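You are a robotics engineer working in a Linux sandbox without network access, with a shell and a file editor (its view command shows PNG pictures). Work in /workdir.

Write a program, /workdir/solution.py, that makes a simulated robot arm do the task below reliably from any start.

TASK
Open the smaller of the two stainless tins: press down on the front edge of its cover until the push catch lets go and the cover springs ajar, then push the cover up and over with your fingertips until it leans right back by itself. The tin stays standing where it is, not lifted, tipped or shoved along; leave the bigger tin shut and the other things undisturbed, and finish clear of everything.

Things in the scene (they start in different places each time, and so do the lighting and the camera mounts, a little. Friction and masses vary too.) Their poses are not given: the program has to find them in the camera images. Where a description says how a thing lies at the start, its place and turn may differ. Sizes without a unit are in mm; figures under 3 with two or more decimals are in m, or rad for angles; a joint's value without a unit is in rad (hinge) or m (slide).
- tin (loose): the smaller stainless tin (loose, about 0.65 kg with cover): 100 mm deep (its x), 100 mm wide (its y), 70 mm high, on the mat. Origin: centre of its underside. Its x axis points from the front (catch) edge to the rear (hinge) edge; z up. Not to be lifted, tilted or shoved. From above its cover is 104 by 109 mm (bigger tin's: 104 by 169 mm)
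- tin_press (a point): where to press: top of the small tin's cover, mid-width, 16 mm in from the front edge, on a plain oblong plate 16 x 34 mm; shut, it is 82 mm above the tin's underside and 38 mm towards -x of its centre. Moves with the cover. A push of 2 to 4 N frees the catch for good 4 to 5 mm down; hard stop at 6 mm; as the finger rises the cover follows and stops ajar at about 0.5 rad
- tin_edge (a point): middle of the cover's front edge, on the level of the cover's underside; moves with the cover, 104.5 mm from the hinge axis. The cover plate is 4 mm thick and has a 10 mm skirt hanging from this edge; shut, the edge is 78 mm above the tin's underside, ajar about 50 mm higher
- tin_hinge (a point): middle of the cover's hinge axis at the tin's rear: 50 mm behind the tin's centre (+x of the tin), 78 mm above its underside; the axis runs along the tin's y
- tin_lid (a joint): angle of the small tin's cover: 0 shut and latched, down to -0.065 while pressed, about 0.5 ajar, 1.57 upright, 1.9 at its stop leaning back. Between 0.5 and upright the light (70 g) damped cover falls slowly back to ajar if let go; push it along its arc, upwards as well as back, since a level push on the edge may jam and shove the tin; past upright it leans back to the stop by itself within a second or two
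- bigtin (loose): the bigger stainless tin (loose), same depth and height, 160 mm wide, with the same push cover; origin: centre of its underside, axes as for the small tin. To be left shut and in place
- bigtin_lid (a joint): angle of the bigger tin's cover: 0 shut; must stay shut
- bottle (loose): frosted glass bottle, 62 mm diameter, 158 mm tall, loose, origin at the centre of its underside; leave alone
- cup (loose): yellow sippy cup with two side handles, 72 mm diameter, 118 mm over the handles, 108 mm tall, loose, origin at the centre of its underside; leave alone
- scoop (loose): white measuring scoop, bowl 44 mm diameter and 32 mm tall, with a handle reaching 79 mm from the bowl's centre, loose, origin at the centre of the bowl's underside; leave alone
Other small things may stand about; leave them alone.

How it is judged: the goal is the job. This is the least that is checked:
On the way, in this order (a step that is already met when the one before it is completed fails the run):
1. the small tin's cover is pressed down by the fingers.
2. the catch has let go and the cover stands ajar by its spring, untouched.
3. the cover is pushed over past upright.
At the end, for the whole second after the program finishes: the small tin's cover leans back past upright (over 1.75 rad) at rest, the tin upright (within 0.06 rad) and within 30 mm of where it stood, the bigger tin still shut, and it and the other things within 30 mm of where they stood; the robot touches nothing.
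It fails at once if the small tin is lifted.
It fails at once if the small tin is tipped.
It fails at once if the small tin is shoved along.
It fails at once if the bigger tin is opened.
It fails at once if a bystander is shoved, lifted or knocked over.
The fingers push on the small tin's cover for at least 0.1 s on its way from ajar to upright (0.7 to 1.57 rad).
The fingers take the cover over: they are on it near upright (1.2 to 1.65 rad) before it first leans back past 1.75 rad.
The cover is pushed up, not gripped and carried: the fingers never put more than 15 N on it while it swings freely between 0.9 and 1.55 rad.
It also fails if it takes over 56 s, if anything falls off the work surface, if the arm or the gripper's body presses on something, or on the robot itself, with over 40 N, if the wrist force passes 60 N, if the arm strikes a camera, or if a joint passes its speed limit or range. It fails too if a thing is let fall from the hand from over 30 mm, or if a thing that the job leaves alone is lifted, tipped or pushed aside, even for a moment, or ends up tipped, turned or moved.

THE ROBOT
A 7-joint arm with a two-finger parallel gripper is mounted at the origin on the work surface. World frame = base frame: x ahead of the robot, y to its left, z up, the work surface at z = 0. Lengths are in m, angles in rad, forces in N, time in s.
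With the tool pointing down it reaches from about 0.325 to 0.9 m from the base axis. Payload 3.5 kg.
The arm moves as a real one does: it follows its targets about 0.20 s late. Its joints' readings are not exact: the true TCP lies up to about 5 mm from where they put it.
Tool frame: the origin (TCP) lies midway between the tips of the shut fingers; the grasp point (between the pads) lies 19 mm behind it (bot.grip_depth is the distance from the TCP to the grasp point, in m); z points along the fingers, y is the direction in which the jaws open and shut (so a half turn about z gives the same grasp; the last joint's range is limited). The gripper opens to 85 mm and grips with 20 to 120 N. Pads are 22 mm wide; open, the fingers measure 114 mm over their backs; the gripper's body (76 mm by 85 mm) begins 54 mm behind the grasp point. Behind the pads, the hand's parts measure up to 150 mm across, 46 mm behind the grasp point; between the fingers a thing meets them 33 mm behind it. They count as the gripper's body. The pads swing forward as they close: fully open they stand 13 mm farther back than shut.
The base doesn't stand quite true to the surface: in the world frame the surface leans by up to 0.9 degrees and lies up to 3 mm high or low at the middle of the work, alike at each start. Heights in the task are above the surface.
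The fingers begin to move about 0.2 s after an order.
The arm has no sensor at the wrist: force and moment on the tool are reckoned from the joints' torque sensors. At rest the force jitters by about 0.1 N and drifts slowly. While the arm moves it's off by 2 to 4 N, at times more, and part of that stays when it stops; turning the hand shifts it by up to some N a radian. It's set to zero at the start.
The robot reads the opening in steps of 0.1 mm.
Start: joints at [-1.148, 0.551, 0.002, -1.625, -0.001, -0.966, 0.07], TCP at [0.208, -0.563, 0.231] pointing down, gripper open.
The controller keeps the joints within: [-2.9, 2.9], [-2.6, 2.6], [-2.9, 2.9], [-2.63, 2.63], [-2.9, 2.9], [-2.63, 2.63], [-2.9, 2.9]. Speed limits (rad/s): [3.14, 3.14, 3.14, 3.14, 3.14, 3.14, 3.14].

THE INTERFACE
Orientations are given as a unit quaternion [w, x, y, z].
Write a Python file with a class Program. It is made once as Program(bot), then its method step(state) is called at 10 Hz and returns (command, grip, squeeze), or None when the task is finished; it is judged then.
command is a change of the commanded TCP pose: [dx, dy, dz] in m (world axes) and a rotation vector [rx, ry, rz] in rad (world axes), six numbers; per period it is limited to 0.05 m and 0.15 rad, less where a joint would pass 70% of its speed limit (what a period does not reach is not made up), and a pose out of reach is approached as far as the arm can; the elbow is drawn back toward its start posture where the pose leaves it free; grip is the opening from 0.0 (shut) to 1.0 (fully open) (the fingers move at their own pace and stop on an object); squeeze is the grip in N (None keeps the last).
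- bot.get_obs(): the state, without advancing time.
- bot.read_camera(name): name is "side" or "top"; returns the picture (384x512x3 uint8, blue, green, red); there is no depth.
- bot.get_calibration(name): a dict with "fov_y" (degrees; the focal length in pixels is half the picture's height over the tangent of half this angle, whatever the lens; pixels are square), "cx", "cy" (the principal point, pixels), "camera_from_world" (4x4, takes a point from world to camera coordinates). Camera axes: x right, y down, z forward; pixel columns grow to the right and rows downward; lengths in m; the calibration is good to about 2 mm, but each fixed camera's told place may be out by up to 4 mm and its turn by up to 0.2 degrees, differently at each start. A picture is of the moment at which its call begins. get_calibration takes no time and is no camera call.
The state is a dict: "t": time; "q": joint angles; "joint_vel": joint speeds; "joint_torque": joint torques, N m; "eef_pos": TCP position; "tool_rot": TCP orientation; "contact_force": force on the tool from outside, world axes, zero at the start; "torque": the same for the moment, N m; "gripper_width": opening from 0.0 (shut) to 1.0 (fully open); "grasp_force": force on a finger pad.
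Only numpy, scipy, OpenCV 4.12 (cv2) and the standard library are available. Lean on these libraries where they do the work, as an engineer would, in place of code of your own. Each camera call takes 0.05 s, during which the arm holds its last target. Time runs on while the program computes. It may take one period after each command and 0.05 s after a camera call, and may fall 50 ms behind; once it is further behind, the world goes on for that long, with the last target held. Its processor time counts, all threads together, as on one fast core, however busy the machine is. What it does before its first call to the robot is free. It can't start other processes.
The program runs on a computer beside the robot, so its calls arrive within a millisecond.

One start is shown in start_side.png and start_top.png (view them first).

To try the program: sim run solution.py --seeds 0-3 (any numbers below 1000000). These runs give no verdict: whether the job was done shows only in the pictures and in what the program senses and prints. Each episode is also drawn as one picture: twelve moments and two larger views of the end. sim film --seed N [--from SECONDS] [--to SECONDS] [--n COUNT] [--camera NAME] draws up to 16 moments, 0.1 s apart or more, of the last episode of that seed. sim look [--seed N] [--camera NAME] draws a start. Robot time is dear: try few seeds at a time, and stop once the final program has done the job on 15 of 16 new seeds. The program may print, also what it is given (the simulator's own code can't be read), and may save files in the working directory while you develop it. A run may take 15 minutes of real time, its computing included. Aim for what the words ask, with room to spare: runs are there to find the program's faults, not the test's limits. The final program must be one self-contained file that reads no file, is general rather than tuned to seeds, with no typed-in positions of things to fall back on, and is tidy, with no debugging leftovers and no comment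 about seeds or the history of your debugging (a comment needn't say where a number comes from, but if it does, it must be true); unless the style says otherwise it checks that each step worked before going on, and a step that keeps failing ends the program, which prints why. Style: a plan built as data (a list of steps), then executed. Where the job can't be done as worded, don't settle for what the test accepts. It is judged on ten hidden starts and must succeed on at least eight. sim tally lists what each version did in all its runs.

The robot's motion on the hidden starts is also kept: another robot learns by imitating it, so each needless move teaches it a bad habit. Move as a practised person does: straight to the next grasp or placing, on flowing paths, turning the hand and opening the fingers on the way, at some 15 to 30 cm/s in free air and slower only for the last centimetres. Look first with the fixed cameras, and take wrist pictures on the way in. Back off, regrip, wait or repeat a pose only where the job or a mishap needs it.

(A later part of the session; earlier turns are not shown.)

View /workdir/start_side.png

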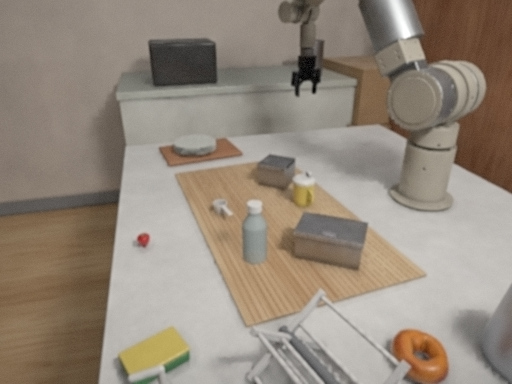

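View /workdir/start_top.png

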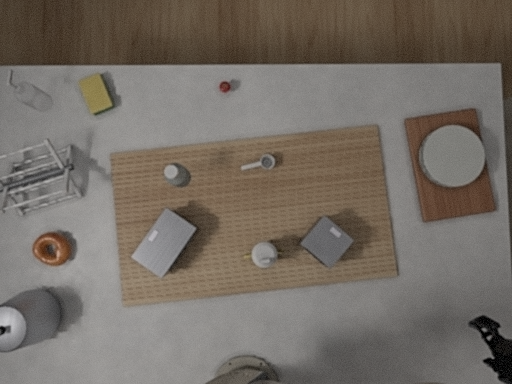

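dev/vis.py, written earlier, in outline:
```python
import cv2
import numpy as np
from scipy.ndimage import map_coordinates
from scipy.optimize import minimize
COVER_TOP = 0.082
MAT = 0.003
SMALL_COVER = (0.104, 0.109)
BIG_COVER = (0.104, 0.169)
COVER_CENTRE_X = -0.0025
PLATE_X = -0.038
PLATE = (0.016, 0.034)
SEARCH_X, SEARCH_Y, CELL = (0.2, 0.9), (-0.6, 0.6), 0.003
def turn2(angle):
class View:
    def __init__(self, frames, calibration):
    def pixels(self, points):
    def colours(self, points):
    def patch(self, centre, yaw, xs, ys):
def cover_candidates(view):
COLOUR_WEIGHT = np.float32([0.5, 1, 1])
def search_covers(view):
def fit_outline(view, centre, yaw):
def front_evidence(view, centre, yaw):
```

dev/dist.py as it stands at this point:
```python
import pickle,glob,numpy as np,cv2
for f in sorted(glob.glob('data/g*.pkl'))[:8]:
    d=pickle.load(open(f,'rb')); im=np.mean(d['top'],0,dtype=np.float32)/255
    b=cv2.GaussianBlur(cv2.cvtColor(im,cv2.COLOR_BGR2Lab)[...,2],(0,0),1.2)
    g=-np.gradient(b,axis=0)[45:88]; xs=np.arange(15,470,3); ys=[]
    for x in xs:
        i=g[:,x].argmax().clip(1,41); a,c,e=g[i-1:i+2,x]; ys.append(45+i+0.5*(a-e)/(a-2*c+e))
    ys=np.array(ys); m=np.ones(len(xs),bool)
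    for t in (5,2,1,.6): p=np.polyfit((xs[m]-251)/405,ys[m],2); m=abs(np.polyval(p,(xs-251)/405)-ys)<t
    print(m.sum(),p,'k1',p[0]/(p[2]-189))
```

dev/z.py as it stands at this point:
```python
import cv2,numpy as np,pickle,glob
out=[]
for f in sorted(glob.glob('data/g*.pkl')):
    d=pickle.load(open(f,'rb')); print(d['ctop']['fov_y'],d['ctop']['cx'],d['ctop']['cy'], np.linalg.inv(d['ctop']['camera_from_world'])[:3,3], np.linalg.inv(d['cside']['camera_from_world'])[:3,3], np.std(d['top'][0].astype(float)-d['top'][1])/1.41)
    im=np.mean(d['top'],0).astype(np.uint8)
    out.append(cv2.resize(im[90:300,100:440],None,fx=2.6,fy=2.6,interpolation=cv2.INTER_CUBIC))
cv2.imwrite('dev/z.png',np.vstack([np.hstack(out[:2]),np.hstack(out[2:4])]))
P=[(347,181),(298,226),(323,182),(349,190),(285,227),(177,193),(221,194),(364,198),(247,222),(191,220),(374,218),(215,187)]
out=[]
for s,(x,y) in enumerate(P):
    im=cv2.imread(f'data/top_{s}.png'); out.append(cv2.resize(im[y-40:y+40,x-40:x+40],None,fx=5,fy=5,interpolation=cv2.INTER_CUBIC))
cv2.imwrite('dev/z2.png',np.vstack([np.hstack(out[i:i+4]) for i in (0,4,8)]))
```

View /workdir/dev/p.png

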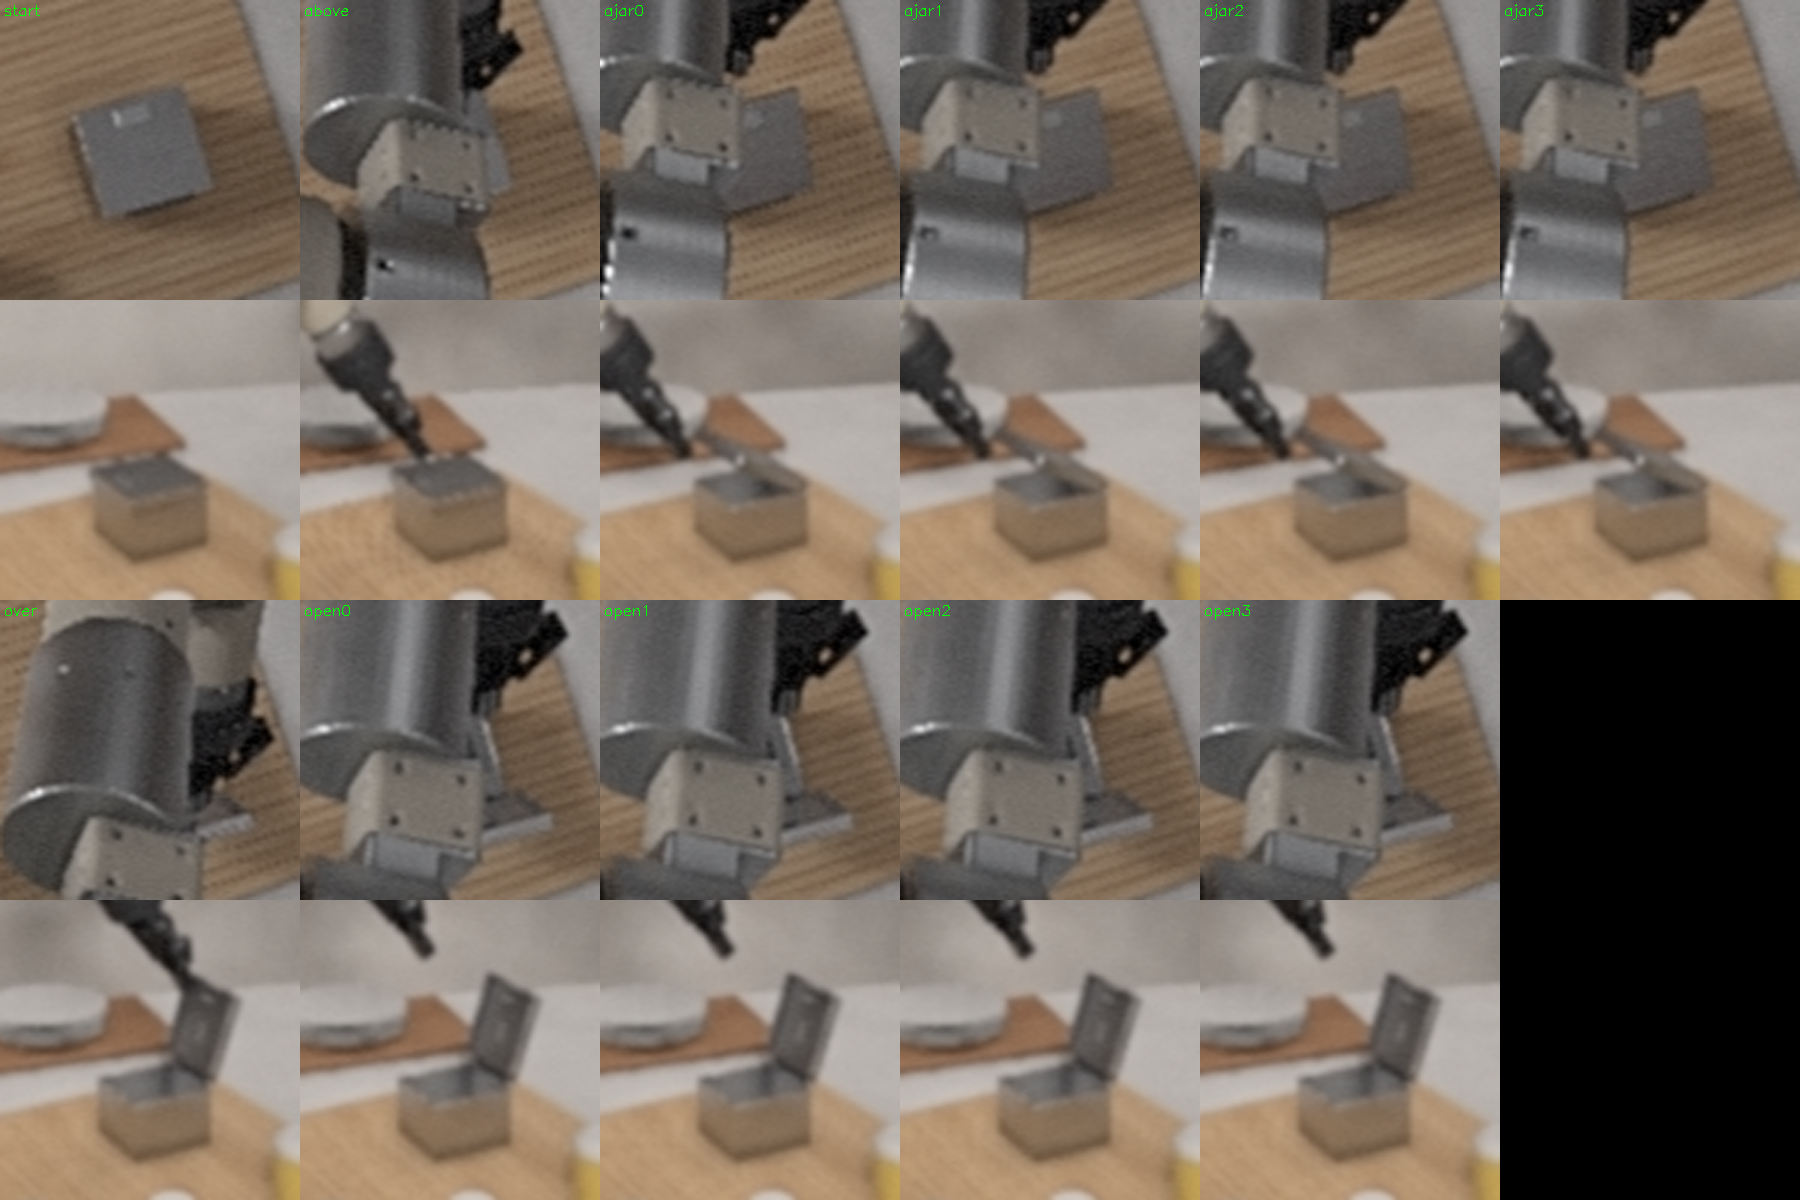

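```bash
cd /workdir; cat > dev/kin.py <<'E'
import pickle,numpy as np,glob
from scipy.spatial.transform import Rotation as Rot
from scipy.optimize import least_squares
def rz(a): c,s=np.cos(a),np.sin(a); return np.array([[c,-s,0],[s,c,0],[0,0,1]])
def ry(a): c,s=np.cos(a),np.sin(a); return np.array([[c,0,s],[0,1,0],[-s,0,c]])
def fk(q,P,sg,full=False):
    R=np.eye(3);p=np.zeros(3);O=[];A=[]
    offs=[(0,0,0),(P[0],0,P[1]),(0,P[2],0),(P[3],0,P[4]),(P[5],P[6],0),(P[7],0,P[8]),(P[9],P[10],0)]
    for i in range(7):
        p=p+R@offs[i]; O.append(p); A.append(sg[i]*R[:,1 if i%2 else 2]); R=R@(ry if i%2 else rz)(sg[i]*q[i])
    p=p+R@[0,0,P[11]]; R=R@rz(P[12])
    return (p,R,np.array(O),np.array(A)) if full else (p,R)
if __name__=='__main__':
    S=[l[1] for f in glob.glob('data/e_*.pk') for l in pickle.load(open(f,'rb'))[0]][::3]
    import itertools
    res=[]
    for s3,s5,s7 in itertools.product((1,-1),repeat=3):
        sg=[1,1,s3,-1,s5,-1,s7]
        def r(P):
            o=[]
            for st in S:
                p,R=fk(st['q'],P,sg); o+=[p-st['eef_pos'],0.3*(Rot.from_matrix(R)*Rot.from_quat(np.roll(st['tool_rot'],-1)).inv()).as_rotvec()]
            return np.r_[np.concatenate(o),1e-4*P]
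        x=least_squares(r,np.r_[0,.3,0,0,.5,0,0,0,.5,0,0,.3,3.]); res.append((x.cost,sg,x.x))
    res.sort(key=lambda a:a[0])
    for c,sg,x in res[:2]: print(c,sg,x.round(4).tolist())
    pickle.dump(res[0][1:],open('dev/kin.pk','wb'))
E
python3 dev/kin.py
```

```text
5.278824294805749e-08 [1, 1, 1, -1, 1, -1, 1] [0.0, 0.3439, 0.1172, 0.0, 0.5265, -0.0, -0.0943, 0.0, 0.3921, -0.0, -0.0643, 0.3379, 3.1412]
0.15407397087540958 [1, 1, -1, -1, 1, -1, 1] [0.414, -0.1205, -0.1723, 0.0366, 0.5332, -0.0883, -0.1366, -0.084, 0.1328, 0.3462, 0.2615, 0.1745, 2.9278]
```

```bash
cd /workdir; cat > dev/st.py <<'E'
import sys,glob,pickle,time; sys.path.insert(0,'dev')
from vis import *
from multiprocessing import Pool
cv2.setNumThreads(1)
D=[(f[6:-4],d['top'],d['ctop']) for f in sorted(glob.glob('data/g*.pkl')) for d in [pickle.load(open(f,'rb'))]]
cal=dict(D[0][2]); cal['camera_from_world']=np.mean([d[2]['camera_from_world'] for d in D],0)
D+=[(str(s),[cv2.imread(f'data/top_{s}.png')],cal) for s in range(100,200)]
def one(a):
    n,fr,c=a
    v=View(fr,c); s,b,k=search_covers(v); ce,yaw,dim=fit_outline(v,s[1],s[2])
    yaw+=np.argmax([front_evidence(v,ce,yaw+i*np.pi/2)[0] for i in range(4)])*np.pi/2
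    g=np.arange(-0.256,0.256,0.004)
    im=(cv2.cvtColor(v.patch(ce,yaw,g,g),cv2.COLOR_Lab2BGR)*300).clip(0,255).astype(np.uint8)
    cv2.rectangle(im,(64-18,64-45),(64+18,64-13),(0,0,255)); cv2.putText(im,n,(2,10),0,0.35,(0,255,0))
    return n,ce,yaw,im
R=Pool(4).map(one,D); pickle.dump([r[:3] for r in R],open('dev/poses.pk','wb'))
tiles=[r[3] for r in R]
while len(tiles)%13: tiles.append(tiles[0]*0)
cv2.imwrite('dev/t.png',np.vstack([np.hstack(tiles[i:i+13]) for i in range(0,len(tiles),13)]))
r=np.array([np.linalg.norm(a[1]) for a in R]); print(r.min(),r.max())
E
python3 dev/st.py
cat > dev/ik.py <<'E'
import sys; sys.path.insert(0,'dev')
from kin import *
sg,P=pickle.load(open('dev/kin.pk','rb'))
q0=np.array([-1.148, 0.551, 0.002, -1.625, -0.001, -0.966, 0.07])
def track(q,p,R):
    for it in range(4):
        pp,RR,O,A=fk(q,P,sg,True); J=np.vstack([np.cross(A,pp-O).T,A.T])
        e=np.r_[p-pp,(R*Rot.from_matrix(RR).inv()).as_rotvec()]
        Ji=J.T@np.linalg.inv(J@J.T+1e-4*np.eye(6))
        q=q+Ji@e+(0.05*(np.eye(7)-Ji@J)@(q0-q) if it==0 else 0)
    return q,np.linalg.norm(e),np.linalg.svd(J)[1][-1],O
def sim(ce,yaw,t):
    Rt=Rot.from_euler('z',yaw); W=lambda x,z: np.r_[ce,0.003]+Rt.apply([x,0,z])
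    p,R0=fk(q0,P,sg); R0=Rot.from_matrix(R0)
    z=Rt.apply([np.sin(t),0,-np.cos(t)]); y=Rt.apply([0,1,0])
    R=min([Rot.from_matrix(np.c_[np.cross(k*y,z),k*y,z]) for k in(1,-1)],key=lambda r:(r*R0.inv()).magnitude())
    rv=(R*R0.inv()).as_rotvec(); path=[]
    n=int(np.linalg.norm(W(-.028,.2)-p)/.025)
    for u in np.linspace(0,1,n): path.append((p+(W(-.028,.2)-p)*u,Rot.from_rotvec(rv*u)*R0))
    a=(-.028,.2)
    for b,n in(((-.028,.08),8),((-.075,.105),6),((-.03,.11),5),((.06,.165),10),((0,.23),6)):
        for u in np.linspace(0,1,n): path.append((W(*(np.array(a)*(1-u)+np.array(b)*u)),R))
        a=b
    q=q0;Q=[];E=[];S=[];Wr=[]
    for p,R in path:
        q,e,s,O=track(q,p,R);Q.append(q);E.append(e);S.append(s);Wr.append(np.linalg.norm(O[5][:2]))
    Q=np.array(Q); return abs(Q).max(0),abs(Q[:,5]).min(),abs(np.diff(Q,axis=0)).max()*10,max(E),min(S),min(Wr)
if __name__=='__main__':
  np.set_printoptions(precision=2,suppress=True,linewidth=200)
  for t in (.55,.4):
   for ce in((.42,0.),(.35,.3),(.6,0.03),(.65,-.3)):
    for rel in range(0,360,45):
        yaw=np.arctan2(ce[1],ce[0])+np.radians(rel)
        r=sim(ce,yaw,t); print(t,ce,rel,r[0],np.array(r[1:]))
E
python3 dev/ik.py
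```

View /workdir/dev/t.png

```text
0.4172991873829296 0.7137262515502383
0.55 (0.42, 0.0) 0 [1.15 0.64 0.37 2.92 0.54 0.97 0.46] [0.01 2.41 0.   0.02 0.18]
0.55 (0.42, 0.0) 45 [1.15 0.61 0.16 2.39 1.54 0.98 1.27] [0.44 1.37 0.   0.07 0.36]
0.55 (0.42, 0.0) 90 [1.15 0.66 0.21 2.11 0.65 1.04 0.92] [0.72 0.43 0.   0.22 0.47]
0.55 (0.42, 0.0) 135 [1.15 0.75 0.32 2.   0.26 1.28 0.61] [0.97 0.46 0.   0.24 0.52]
0.55 (0.42, 0.0) 180 [1.15 0.8  0.45 2.   0.21 1.41 0.32] [0.97 0.47 0.   0.23 0.51]
0.55 (0.42, 0.0) 225 [1.15 1.05 0.76 2.07 0.23 1.26 2.44] [0.64 1.31 0.   0.23 0.41]
0.55 (0.42, 0.0) 270 [1.15 1.04 0.98 2.25 0.27 0.97 1.97] [0.43 1.39 0.   0.17 0.33]
0.55 (0.42, 0.0) 315 [1.22 0.97 1.02 2.43 0.59 0.97 1.26] [0.   2.04 0.   0.1  0.25]
0.55 (0.35, 0.3) 0 [1.15 0.57 1.31 2.86 2.66 0.97 2.71] [0.02 5.39 0.   0.   0.24]
0.55 (0.35, 0.3) 45 [1.15 0.59 0.54 2.39 1.42 0.97 1.41] [0.22 1.63 0.   0.05 0.34]
0.55 (0.35, 0.3) 90 [1.15 0.66 0.48 2.2  0.52 0.98 1.07] [0.68 0.46 0.   0.23 0.4 ]
0.55 (0.35, 0.3) 135 [1.15 0.78 0.63 2.18 0.15 1.3  0.78] [0.92 0.53 0.   0.24 0.41]
0.55 (0.35, 0.3) 180 [1.15 1.   0.43 2.25 0.25 1.51 3.06] [0.62 1.35 0.   0.19 0.33]
0.55 (0.35, 0.3) 225 [1.15 0.87 0.35 2.44 0.44 1.31 2.87] [0.5  1.58 0.   0.15 0.26]
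0.55 (0.35, 0.3) 270 [1.15 0.67 0.67 2.72 1.03 1.11 3.01] [0.37 2.08 0.   0.07 0.18]
0.55 (0.35, 0.3) 315 [1.15 0.88 2.71 3.09 1.34 0.97 1.36] [0.01 3.82 0.   0.01 0.15]
0.55 (0.6, 0.03) 0 [1.15 0.68 0.18 2.39 0.22 0.97 0.19] [0.   0.96 0.   0.09 0.35]
0.55 (0.6, 0.03) 45 [1.15 0.67 0.25 2.04 1.01 0.99 1.58] [0.39 0.58 0.   0.12 0.5 ]
0.55 (0.6, 0.03) 90 [1.15 0.81 0.27 1.76 0.48 1.13 1.17] [0.91 0.43 0.   0.23 0.56]
0.55 (0.6, 0.03) 135 [1.15 0.99 0.43 1.74 0.15 1.53 0.78] [0.97 0.58 0.   0.18 0.57]
0.55 (0.6, 0.03) 180 [1.15 1.09 0.55 1.78 0.35 1.75 0.33] [0.97 0.78 0.   0.14 0.56]
0.55 (0.6, 0.03) 225 [1.15 1.18 0.48 1.94 0.11 1.52 2.54] [0.7  1.14 0.   0.17 0.47]
0.55 (0.6, 0.03) 270 [1.15 1.08 0.67 2.07 0.21 0.99 2.  ] [0.53 1.01 0.   0.21 0.42]
0.55 (0.6, 0.03) 315 [1.15 1.02 0.82 2.22 0.29 0.97 1.26] [0.09 1.16 0.   0.15 0.36]
0.55 (0.65, -0.3) 0 [1.15 0.76 0.09 2.09 0.11 0.97 0.19] [0.01 0.58 0.   0.17 0.47]
0.55 (0.65, -0.3) 45 [1.22 0.74 0.87 2.02 0.19 0.97 1.  ] [0.26 0.65 0.   0.21 0.54]
0.55 (0.65, -0.3) 90 [1.15 0.96 0.21 1.62 0.44 1.28 1.28] [0.97 0.71 0.   0.2  0.6 ]
0.55 (0.65, -0.3) 135 [1.15 1.27 0.53 1.62 0.13 1.89 0.85] [0.97 1.11 0.   0.06 0.6 ]
0.55 (0.65, -0.3) 180 [1.15 1.48 1.95 1.62 1.65 2.39 0.61] [0.97 7.21 0.09 0.01 0.6 ]
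0.55 (0.65, -0.3) 225 [1.15 1.27 0.53 1.63 0.73 1.89 0.43] [0.97 1.08 0.   0.06 0.6 ]
0.55 (0.65, -0.3) 270 [1.15 1.18 0.54 1.76 0.14 1.17 1.96] [0.72 1.09 0.   0.19 0.55]
0.55 (0.65, -0.3) 315 [1.15 1.07 0.68 1.87 0.18 0.97 1.22] [0.26 0.86 0.   0.22 0.51]
0.4 (0.42, 0.0) 0 [1.15 0.64 0.32 2.72 0.45 0.97 0.57] [0.   2.56 0.   0.03 0.22]
0.4 (0.42, 0.0) 45 [1.15 0.55 0.25 2.38 1.22 0.97 1.63] [0.25 1.34 0.   0.06 0.36]
0.4 (0.42, 0.0) 90 [1.15 0.61 0.17 2.12 0.54 0.97 1.07] [0.6  0.45 0.   0.21 0.45]
0.4 (0.42, 0.0) 135 [1.15 0.68 0.29 2.07 0.22 1.15 0.66] [0.86 0.46 0.   0.24 0.48]
0.4 (0.42, 0.0) 180 [1.15 0.71 0.44 2.11 0.22 1.24 0.32] [0.95 0.48 0.   0.24 0.48]
0.4 (0.42, 0.0) 225 [1.15 0.95 0.74 2.06 0.28 1.15 2.43] [0.67 1.24 0.   0.23 0.41]
0.4 (0.42, 0.0) 270 [1.15 0.86 0.84 2.24 0.23 0.97 2.06] [0.46 1.22 0.   0.18 0.34]
0.4 (0.42, 0.0) 315 [1.15 0.84 0.87 2.43 0.54 0.97 1.67] [0.01 1.44 0.   0.1  0.26]
0.4 (0.35, 0.3) 0 [1.38 0.59 0.78 2.67 1.17 0.97 3.7 ] [0.01 6.75 0.   0.01 0.24]
0.4 (0.35, 0.3) 45 [1.15 0.55 0.49 2.37 0.84 0.97 1.75] [0.14 0.64 0.   0.09 0.33]
0.4 (0.35, 0.3) 90 [1.15 0.6  0.48 2.25 0.4  0.97 1.25] [0.58 0.5  0.   0.24 0.38]
0.4 (0.35, 0.3) 135 [1.15 0.7  0.63 2.24 0.1  1.17 0.83] [0.87 0.53 0.   0.24 0.39]
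0.4 (0.35, 0.3) 180 [1.15 0.9  0.38 2.27 0.26 1.34 3.12] [0.64 1.33 0.   0.19 0.32]
0.4 (0.35, 0.3) 225 [1.15 0.77 0.27 2.45 0.37 1.17 2.9 ] [0.54 1.47 0.   0.16 0.26]
0.4 (0.35, 0.3) 270 [1.15 0.61 0.72 2.67 1.   0.98 2.91] [0.44 1.62 0.   0.09 0.21]
0.4 (0.35, 0.3) 315 [1.15 0.91 2.71 2.92 0.59 0.97 2.19] [0.   1.66 0.   0.02 0.18]
0.4 (0.6, 0.03) 0 [1.15 0.67 0.18 2.28 0.3  0.97 0.37] [0.01 0.65 0.   0.12 0.39]
0.4 (0.6, 0.03) 45 [1.15 0.67 0.13 1.97 0.75 0.97 1.83] [0.41 0.68 0.   0.16 0.5 ]
0.4 (0.6, 0.03) 90 [1.15 0.77 0.2  1.8  0.38 1.07 1.3 ] [0.82 0.47 0.   0.24 0.54]
0.4 (0.6, 0.03) 135 [1.15 0.9  0.38 1.79 0.11 1.38 0.79] [0.97 0.52 0.   0.2  0.55]
0.4 (0.6, 0.03) 180 [1.15 0.97 0.52 1.82 0.33 1.53 0.32] [0.96 0.64 0.   0.17 0.54]
0.4 (0.6, 0.03) 225 [1.15 1.09 0.47 1.93 0.1  1.38 2.5 ] [0.73 1.07 0.   0.19 0.47]
0.4 (0.6, 0.03) 270 [1.15 0.95 0.53 2.05 0.19 0.98 1.96] [0.6  0.92 0.   0.22 0.43]
0.4 (0.6, 0.03) 315 [1.15 0.86 0.56 2.17 0.36 0.97 1.36] [0.18 0.85 0.   0.17 0.39]
0.4 (0.65, -0.3) 0 [1.15 0.75 0.09 1.99 0.18 0.97 0.23] [0.09 0.44 0.   0.2  0.5 ]
0.4 (0.65, -0.3) 45 [1.15 0.72 0.68 1.93 0.19 0.97 0.82] [0.39 0.51 0.   0.22 0.55]
0.4 (0.65, -0.3) 90 [1.15 0.93 0.13 1.62 0.36 1.24 1.37] [0.97 0.75 0.   0.2  0.6 ]
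0.4 (0.65, -0.3) 135 [1.15 1.14 0.37 1.62 0.09 1.63 0.83] [0.97 0.85 0.   0.11 0.6 ]
0.4 (0.65, -0.3) 180 [1.15 1.32 0.65 1.62 0.57 1.98 0.24] [0.97 1.68 0.   0.02 0.6 ]
0.4 (0.65, -0.3) 225 [1.15 1.13 0.5  1.63 0.6  1.66 0.41] [0.97 0.82 0.   0.11 0.6 ]
0.4 (0.65, -0.3) 270 [1.15 1.09 0.44 1.73 0.1  1.16 1.89] [0.78 1.01 0.   0.2  0.56]
0.4 (0.65, -0.3) 315 [1.15 0.94 0.45 1.81 0.2  0.97 1.17] [0.39 0.69 0.   0.22 0.53]
```

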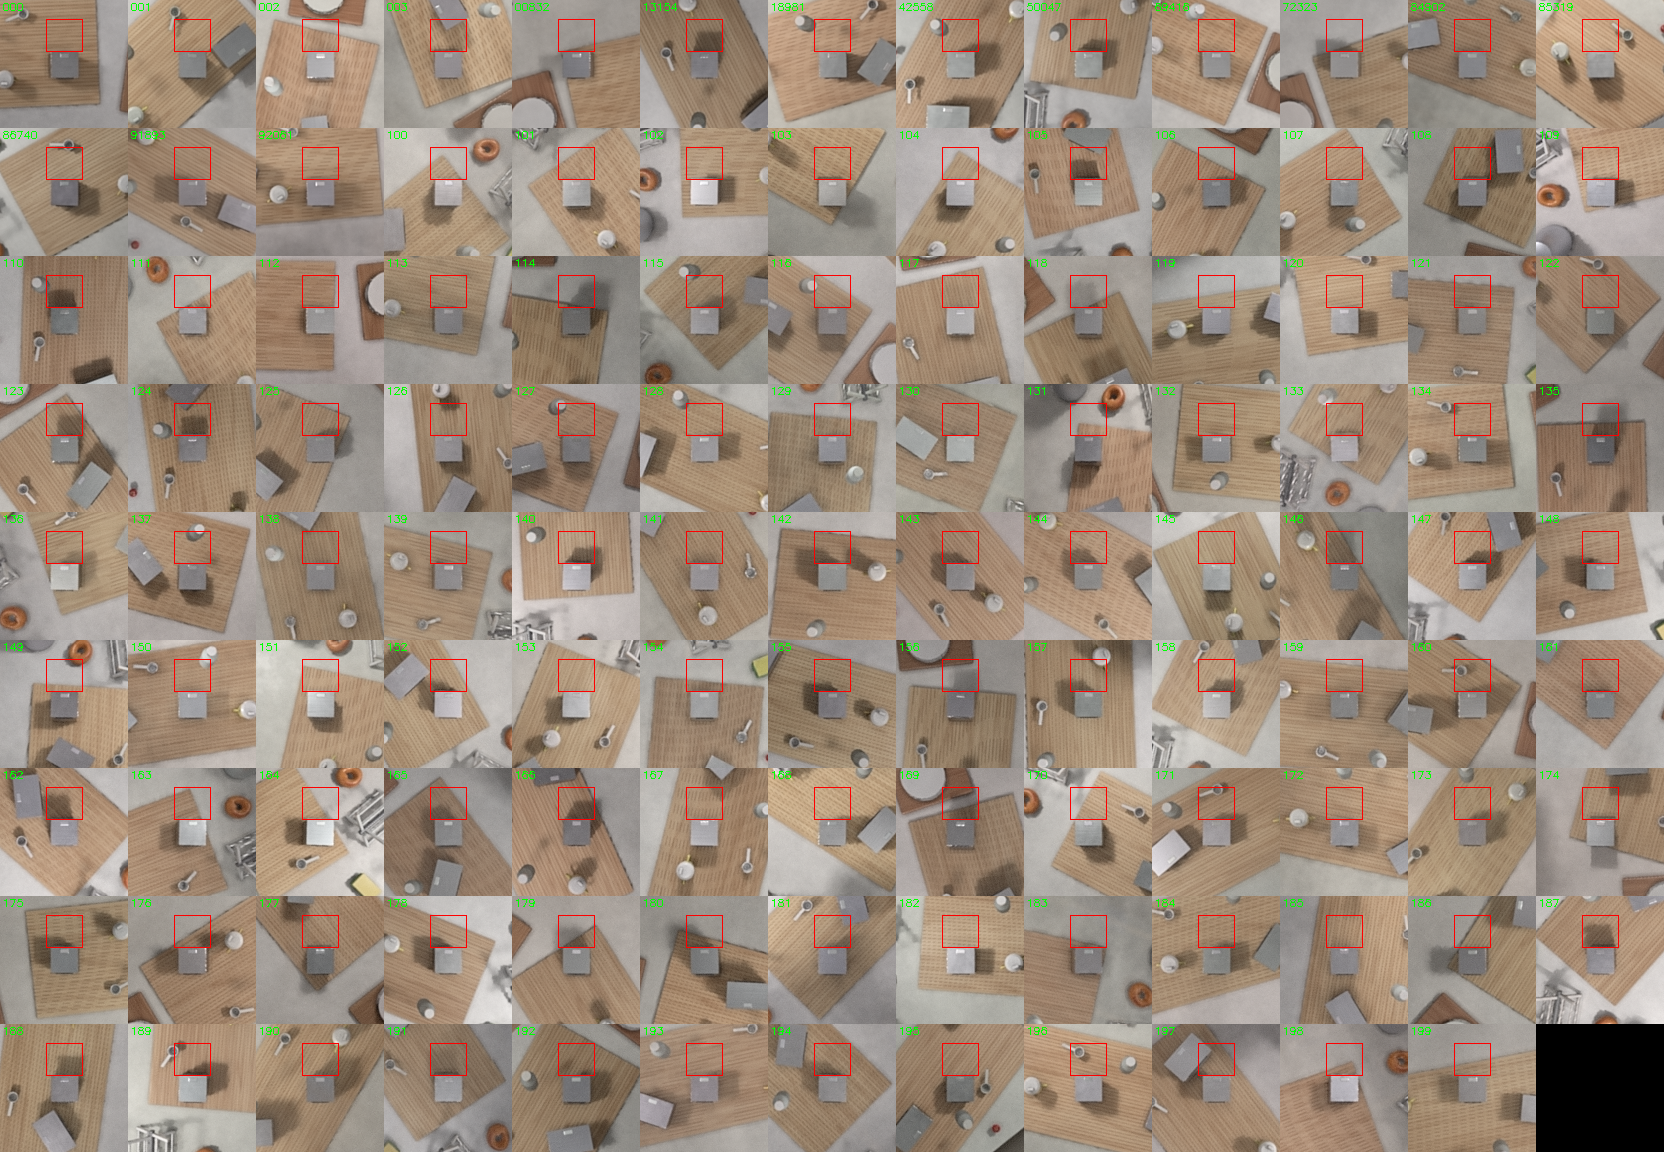

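```bash
cd /workdir; cat > dev/fit.py <<'E'
import sys; sys.path.insert(0,'dev')
from kin import *
from vis import *
sg,P=pickle.load(open('dev/kin.pk','rb'))
log=pickle.load(open('data/e_196.pk','rb'))[0]
C=np.array([l[2] for l in log]);M=np.array([l[1]['eef_pos'] for l in log])
I=range(8,50)
A=np.array([[*(C[i-k,a] for k in range(5)),*np.eye(3)[a]] for i in I for a in range(3)]);b=np.array([M[i,a] for i in I for a in range(3)])
w=np.linalg.lstsq(A,b,rcond=None)[0];print(w.round(4),np.std(A@w-b))
q0=np.array([-1.148, 0.551, 0.002, -1.625, -0.001, -0.966, 0.07])
for g in (.01,.02,.03,.04,.05):
    q=q0.copy();E=[]
    for l in log:
        st=l[1]
        for it in range(3):
            pp,RR,O,Ax=fk(q,P,sg,True); J=np.vstack([np.cross(Ax,pp-O).T,Ax.T])
            e=np.r_[st['eef_pos']-pp,(Rot.from_quat(np.roll(st['tool_rot'],-1))*Rot.from_matrix(RR).inv()).as_rotvec()]
            Ji=np.linalg.pinv(J); q=q+Ji@e+(g*(np.eye(7)-Ji@J)@(q0-q) if it==0 else 0)
        E.append(q-st['q'])
    print(g,abs(np.array(E)).max(0).round(3))
# hinge cue: mean rear strip
import glob
poses={n:(c,y) for n,c,y in pickle.load(open('dev/poses.pk','rb'))}
D=[(f[6:-4],d['top'],d['ctop']) for f in sorted(glob.glob('data/g*.pkl')) for d in [pickle.load(open(f,'rb'))]]
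cal=dict(D[0][2]); cal['camera_from_world']=np.mean([d[2]['camera_from_world'] for d in D],0)
D+=[(str(s),[cv2.imread(f'data/top_{s}.png')],cal) for s in range(100,200)]
g=np.arange(-.07,.0701,.001);acc=[];H=[]
for n,fr,c in D:
    v=View(fr,c);ce,y=poses[n];p=v.patch(ce,y,g,g)[...,0];acc.append(p/np.median(p[40:100,40:100]))
    h=[]
    for i in range(4):
        r=v.patch(ce,y+i*np.pi/2,np.arange(.054,.0581,.001),np.arange(-.054,.0541,.002))[...,0].mean(0)
        yy=abs(np.arange(-.054,.0541,.002)); h.append(np.log(r[(yy>.043)&(yy<.051)].mean()/r[(yy>.018)&(yy<.034)].mean()))
    pl=[front_evidence(v,ce,y+i*np.pi/2)[0] for i in range(4)]
    H.append(h+list(np.log(pl)))
H=np.array(H);print(H.mean(0).round(2),H.std(0).round(2),(H[:,:4].argmax(1)==0).mean())
for w in (0,1,2,3,4,6):
    S=H[:,4:]+w*H[:,:4]; m=S[:,0]-S[:,1:].max(1); print(w,np.sort(m)[:6].round(2))
cv2.imwrite('dev/t.png',cv2.resize((np.median(acc,0)*170).clip(0,255).astype(np.uint8),None,fx=5,fy=5,interpolation=0))
for n,c,y in pickle.load(open('dev/poses.pk','rb')):
    rel=(np.degrees(y-np.arctan2(c[1],c[0]))+180)%360-180; r=np.linalg.norm(c)
    if (abs(rel)<60 and r<.55) or (abs(rel)>130 and r>.65): print(n,round(r,3),round(rel))
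E
python3 dev/fit.py
```

View /workdir/dev/t.png

```text
[ 0.0799 -0.217   1.6596 -0.9026  0.3763  0.0027 -0.0048  0.0075] 0.0005660392462040271
0.01 [0.183 0.064 0.331 0.118 0.22  0.042 0.17 ]
0.02 [0.172 0.062 0.317 0.108 0.202 0.039 0.161]
0.03 [0.172 0.062 0.318 0.109 0.194 0.039 0.161]
0.04 [0.174 0.062 0.322 0.11  0.19  0.039 0.162]
0.05 [0.176 0.063 0.327 0.111 0.188 0.04  0.165]
[ 0.25  0.04  0.07  0.03  1.92 -0.31 -0.32 -0.45] [0.1  0.06 0.08 0.05 0.56 0.35 0.33 0.31] 0.853448275862069
0 [0.36 0.4  0.44 0.46 0.57 0.74]
1 [0.32 0.56 0.64 0.91 0.95 0.97]
2 [0.28 0.65 0.89 0.96 1.09 1.16]
3 [0.24 0.75 0.91 1.06 1.13 1.24]
4 [0.2  0.85 0.86 1.02 1.03 1.26]
6 [0.12 0.39 0.77 0.77 0.97 1.05]
000 0.652 -142
002 0.676 133
105 0.548 52
108 0.518 -28
112 0.658 -148
119 0.51 8
130 0.509 4
132 0.542 14
139 0.547 -16
142 0.545 32
155 0.469 0
159 0.461 21
160 0.668 -136
162 0.543 25
174 0.519 -41
176 0.51 6
183 0.468 -16
194 0.539 34
198 0.536 -55
```

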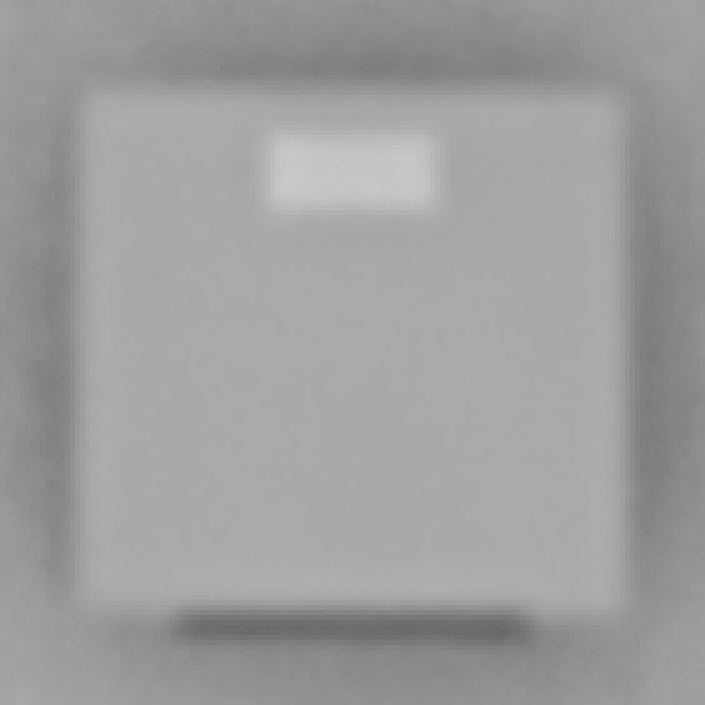

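```bash
cd /workdir; cat > dev/fit2.py <<'E'
import sys; sys.path.insert(0,'dev')
from kin import *
np.set_printoptions(precision=3,suppress=True,linewidth=160)
sg,P=pickle.load(open('dev/kin.pk','rb'))
log=pickle.load(open('data/e_196.pk','rb'))[0]
q0=np.array([-1.148, 0.551, 0.002, -1.625, -0.001, -0.966, 0.07])
Q=np.array([l[1]['q'] for l in log])
for i in range(5,len(Q)-1,5):
    q=(Q[i]+Q[i+1])/2; pp,RR,O,Ax=fk(q,P,sg,True); J=np.vstack([np.cross(Ax,pp-O).T,Ax.T])
    n=np.linalg.svd(J)[2][-1]; n*=np.sign(n[2])
    print(i,n,'%.4f %.4f'%(n@(Q[i+1]-Q[i]),n@(q0-q)),Q[i+1]-Q[i])
E
python3 dev/fit2.py
```

```text
5 [-0.434 -0.168  0.659 -0.215 -0.41   0.036  0.365] -0.0006 0.0016 [ 0.02  -0.001  0.005 -0.003 -0.012 -0.008 -0.   ]
10 [-0.447 -0.163  0.674 -0.216 -0.383  0.008  0.356] -0.0038 0.0132 [ 0.037  0.004  0.012  0.004 -0.019 -0.022 -0.003]
15 [-0.45  -0.147  0.693 -0.219 -0.356 -0.026  0.347] -0.0078 0.0388 [ 0.04   0.015  0.019  0.022 -0.019 -0.036 -0.011]
20 [-0.428 -0.125  0.71  -0.227 -0.352 -0.06   0.343] -0.0115 0.0615 [ 0.034  0.024  0.019  0.04  -0.018 -0.044 -0.022]
25 [-0.386 -0.109  0.723 -0.239 -0.373 -0.084  0.337] -0.0143 0.0751 [ 0.025  0.024  0.012  0.043 -0.016 -0.036 -0.027]
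30 [-0.349 -0.11   0.727 -0.251 -0.401 -0.087  0.325] -0.0137 0.1070 [ 0.01   0.007 -0.004  0.017 -0.001 -0.01  -0.012]
35 [-0.338 -0.121  0.719 -0.251 -0.423 -0.081  0.326] -0.0121 0.1657 [ 0.004  0.012 -0.011 -0.008  0.005  0.02   0.001]
40 [-0.329 -0.126  0.697 -0.248 -0.459 -0.077  0.335] -0.0097 0.2089 [ 0.003  0.013 -0.008 -0.003  0.003  0.017  0.001]
45 [-0.322 -0.133  0.688 -0.246 -0.476 -0.072  0.337] -0.0079 0.2485 [ 0.003  0.001 -0.005  0.002  0.004  0.001 -0.003]
50 [-0.316 -0.139  0.686 -0.246 -0.482 -0.065  0.337] -0.0053 0.2846 [ 0.002  0.002 -0.004  0.001  0.002  0.001 -0.001]
55 [-0.312 -0.144  0.684 -0.245 -0.487 -0.061  0.337] -0.0049 0.3104 [ 0.002  0.002 -0.003  0.001  0.002  0.002 -0.001]
60 [-0.308 -0.147  0.681 -0.244 -0.493 -0.057  0.337] -0.0040 0.3314 [ 0.001  0.002 -0.003  0.001  0.002  0.002 -0.001]
65 [-0.305 -0.15   0.679 -0.244 -0.497 -0.055  0.337] -0.0032 0.3479 [ 0.001  0.002 -0.002  0.     0.001  0.002 -0.001]
70 [-0.303 -0.152  0.677 -0.243 -0.501 -0.052  0.338] -0.0025 0.3608 [ 0.001  0.001 -0.002  0.     0.001  0.001 -0.001]
75 [-0.3   -0.153  0.675 -0.243 -0.505 -0.05   0.338] -0.0020 0.3709 [ 0.001  0.002 -0.001  0.     0.001  0.002 -0.   ]
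80 [-0.299 -0.155  0.674 -0.243 -0.507 -0.049  0.338] -0.0016 0.3789 [ 0.001  0.    -0.001  0.     0.001  0.    -0.   ]
85 [-0.297 -0.156  0.674 -0.243 -0.508 -0.048  0.338] -0.0015 0.3863 [ 0.    -0.    -0.001  0.     0.001  0.    -0.001]
90 [-0.298 -0.158  0.679 -0.243 -0.502 -0.046  0.336] -0.0009 0.3953 [ 0.    -0.005 -0.001  0.002  0.001 -0.006 -0.002]
95 [-0.295 -0.16   0.684 -0.244 -0.498 -0.045  0.331] -0.0016 0.3993 [ 0.001  0.006  0.005  0.022 -0.002 -0.015  0.   ]
100 [-0.261 -0.158  0.694 -0.258 -0.519 -0.033  0.297] 0.0002 0.3654 [ 0.001  0.006  0.004  0.015 -0.004 -0.011  0.   ]
105 [-0.257 -0.158  0.695 -0.26  -0.52  -0.032  0.293] -0.0001 0.3613 [ 0.  0. -0.  0. -0. -0. -0.]
110 [-0.257 -0.158  0.695 -0.26  -0.521 -0.032  0.293] -0.0000 0.3614 [ 0.  0. -0.  0.  0.  0. -0.]
115 [-0.27  -0.158  0.691 -0.254 -0.514 -0.037  0.307] -0.0001 0.3747 [-0.002 -0.009 -0.009 -0.029  0.005  0.021  0.   ]
120 [-0.296 -0.162  0.688 -0.243 -0.493 -0.044  0.33 ] -0.0005 0.4078 [-0.001 -0.009 -0.004 -0.011  0.003  0.002 -0.003]
125 [-0.308 -0.166  0.691 -0.239 -0.477 -0.046  0.338] -0.0004 0.4276 [-0.001 -0.01  -0.004 -0.012  0.002  0.003 -0.003]
130 [-0.323 -0.17   0.692 -0.234 -0.46  -0.049  0.346] -0.0004 0.4491 [-0.001 -0.009 -0.005 -0.015  0.002  0.006 -0.003]
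135 [-0.338 -0.175  0.689 -0.229 -0.446 -0.052  0.355] -0.0004 0.4713 [-0.001 -0.008 -0.005 -0.016  0.002  0.009 -0.003]
140 [-0.352 -0.179  0.684 -0.224 -0.436 -0.055  0.364] -0.0004 0.4908 [-0.001 -0.004 -0.003 -0.009  0.001  0.006 -0.002]
145 [-0.348 -0.179  0.689 -0.225 -0.435 -0.053  0.359] -0.0003 0.4893 [ 0.003  0.006  0.01   0.034 -0.001 -0.029  0.002]
150 [-0.309 -0.172  0.713 -0.24  -0.448 -0.044  0.326] -0.0002 0.4450 [ 0.002  0.009  0.009  0.033 -0.004 -0.026  0.001]
155 [-0.301 -0.171  0.717 -0.243 -0.451 -0.043  0.319] 0.0001 0.4344 [ 0.  0.  0.  0. -0. -0.  0.]
160 [-0.301 -0.171  0.717 -0.243 -0.451 -0.043  0.319] 0.0000 0.4337 [-0. -0.  0.  0. -0. -0.  0.]
```

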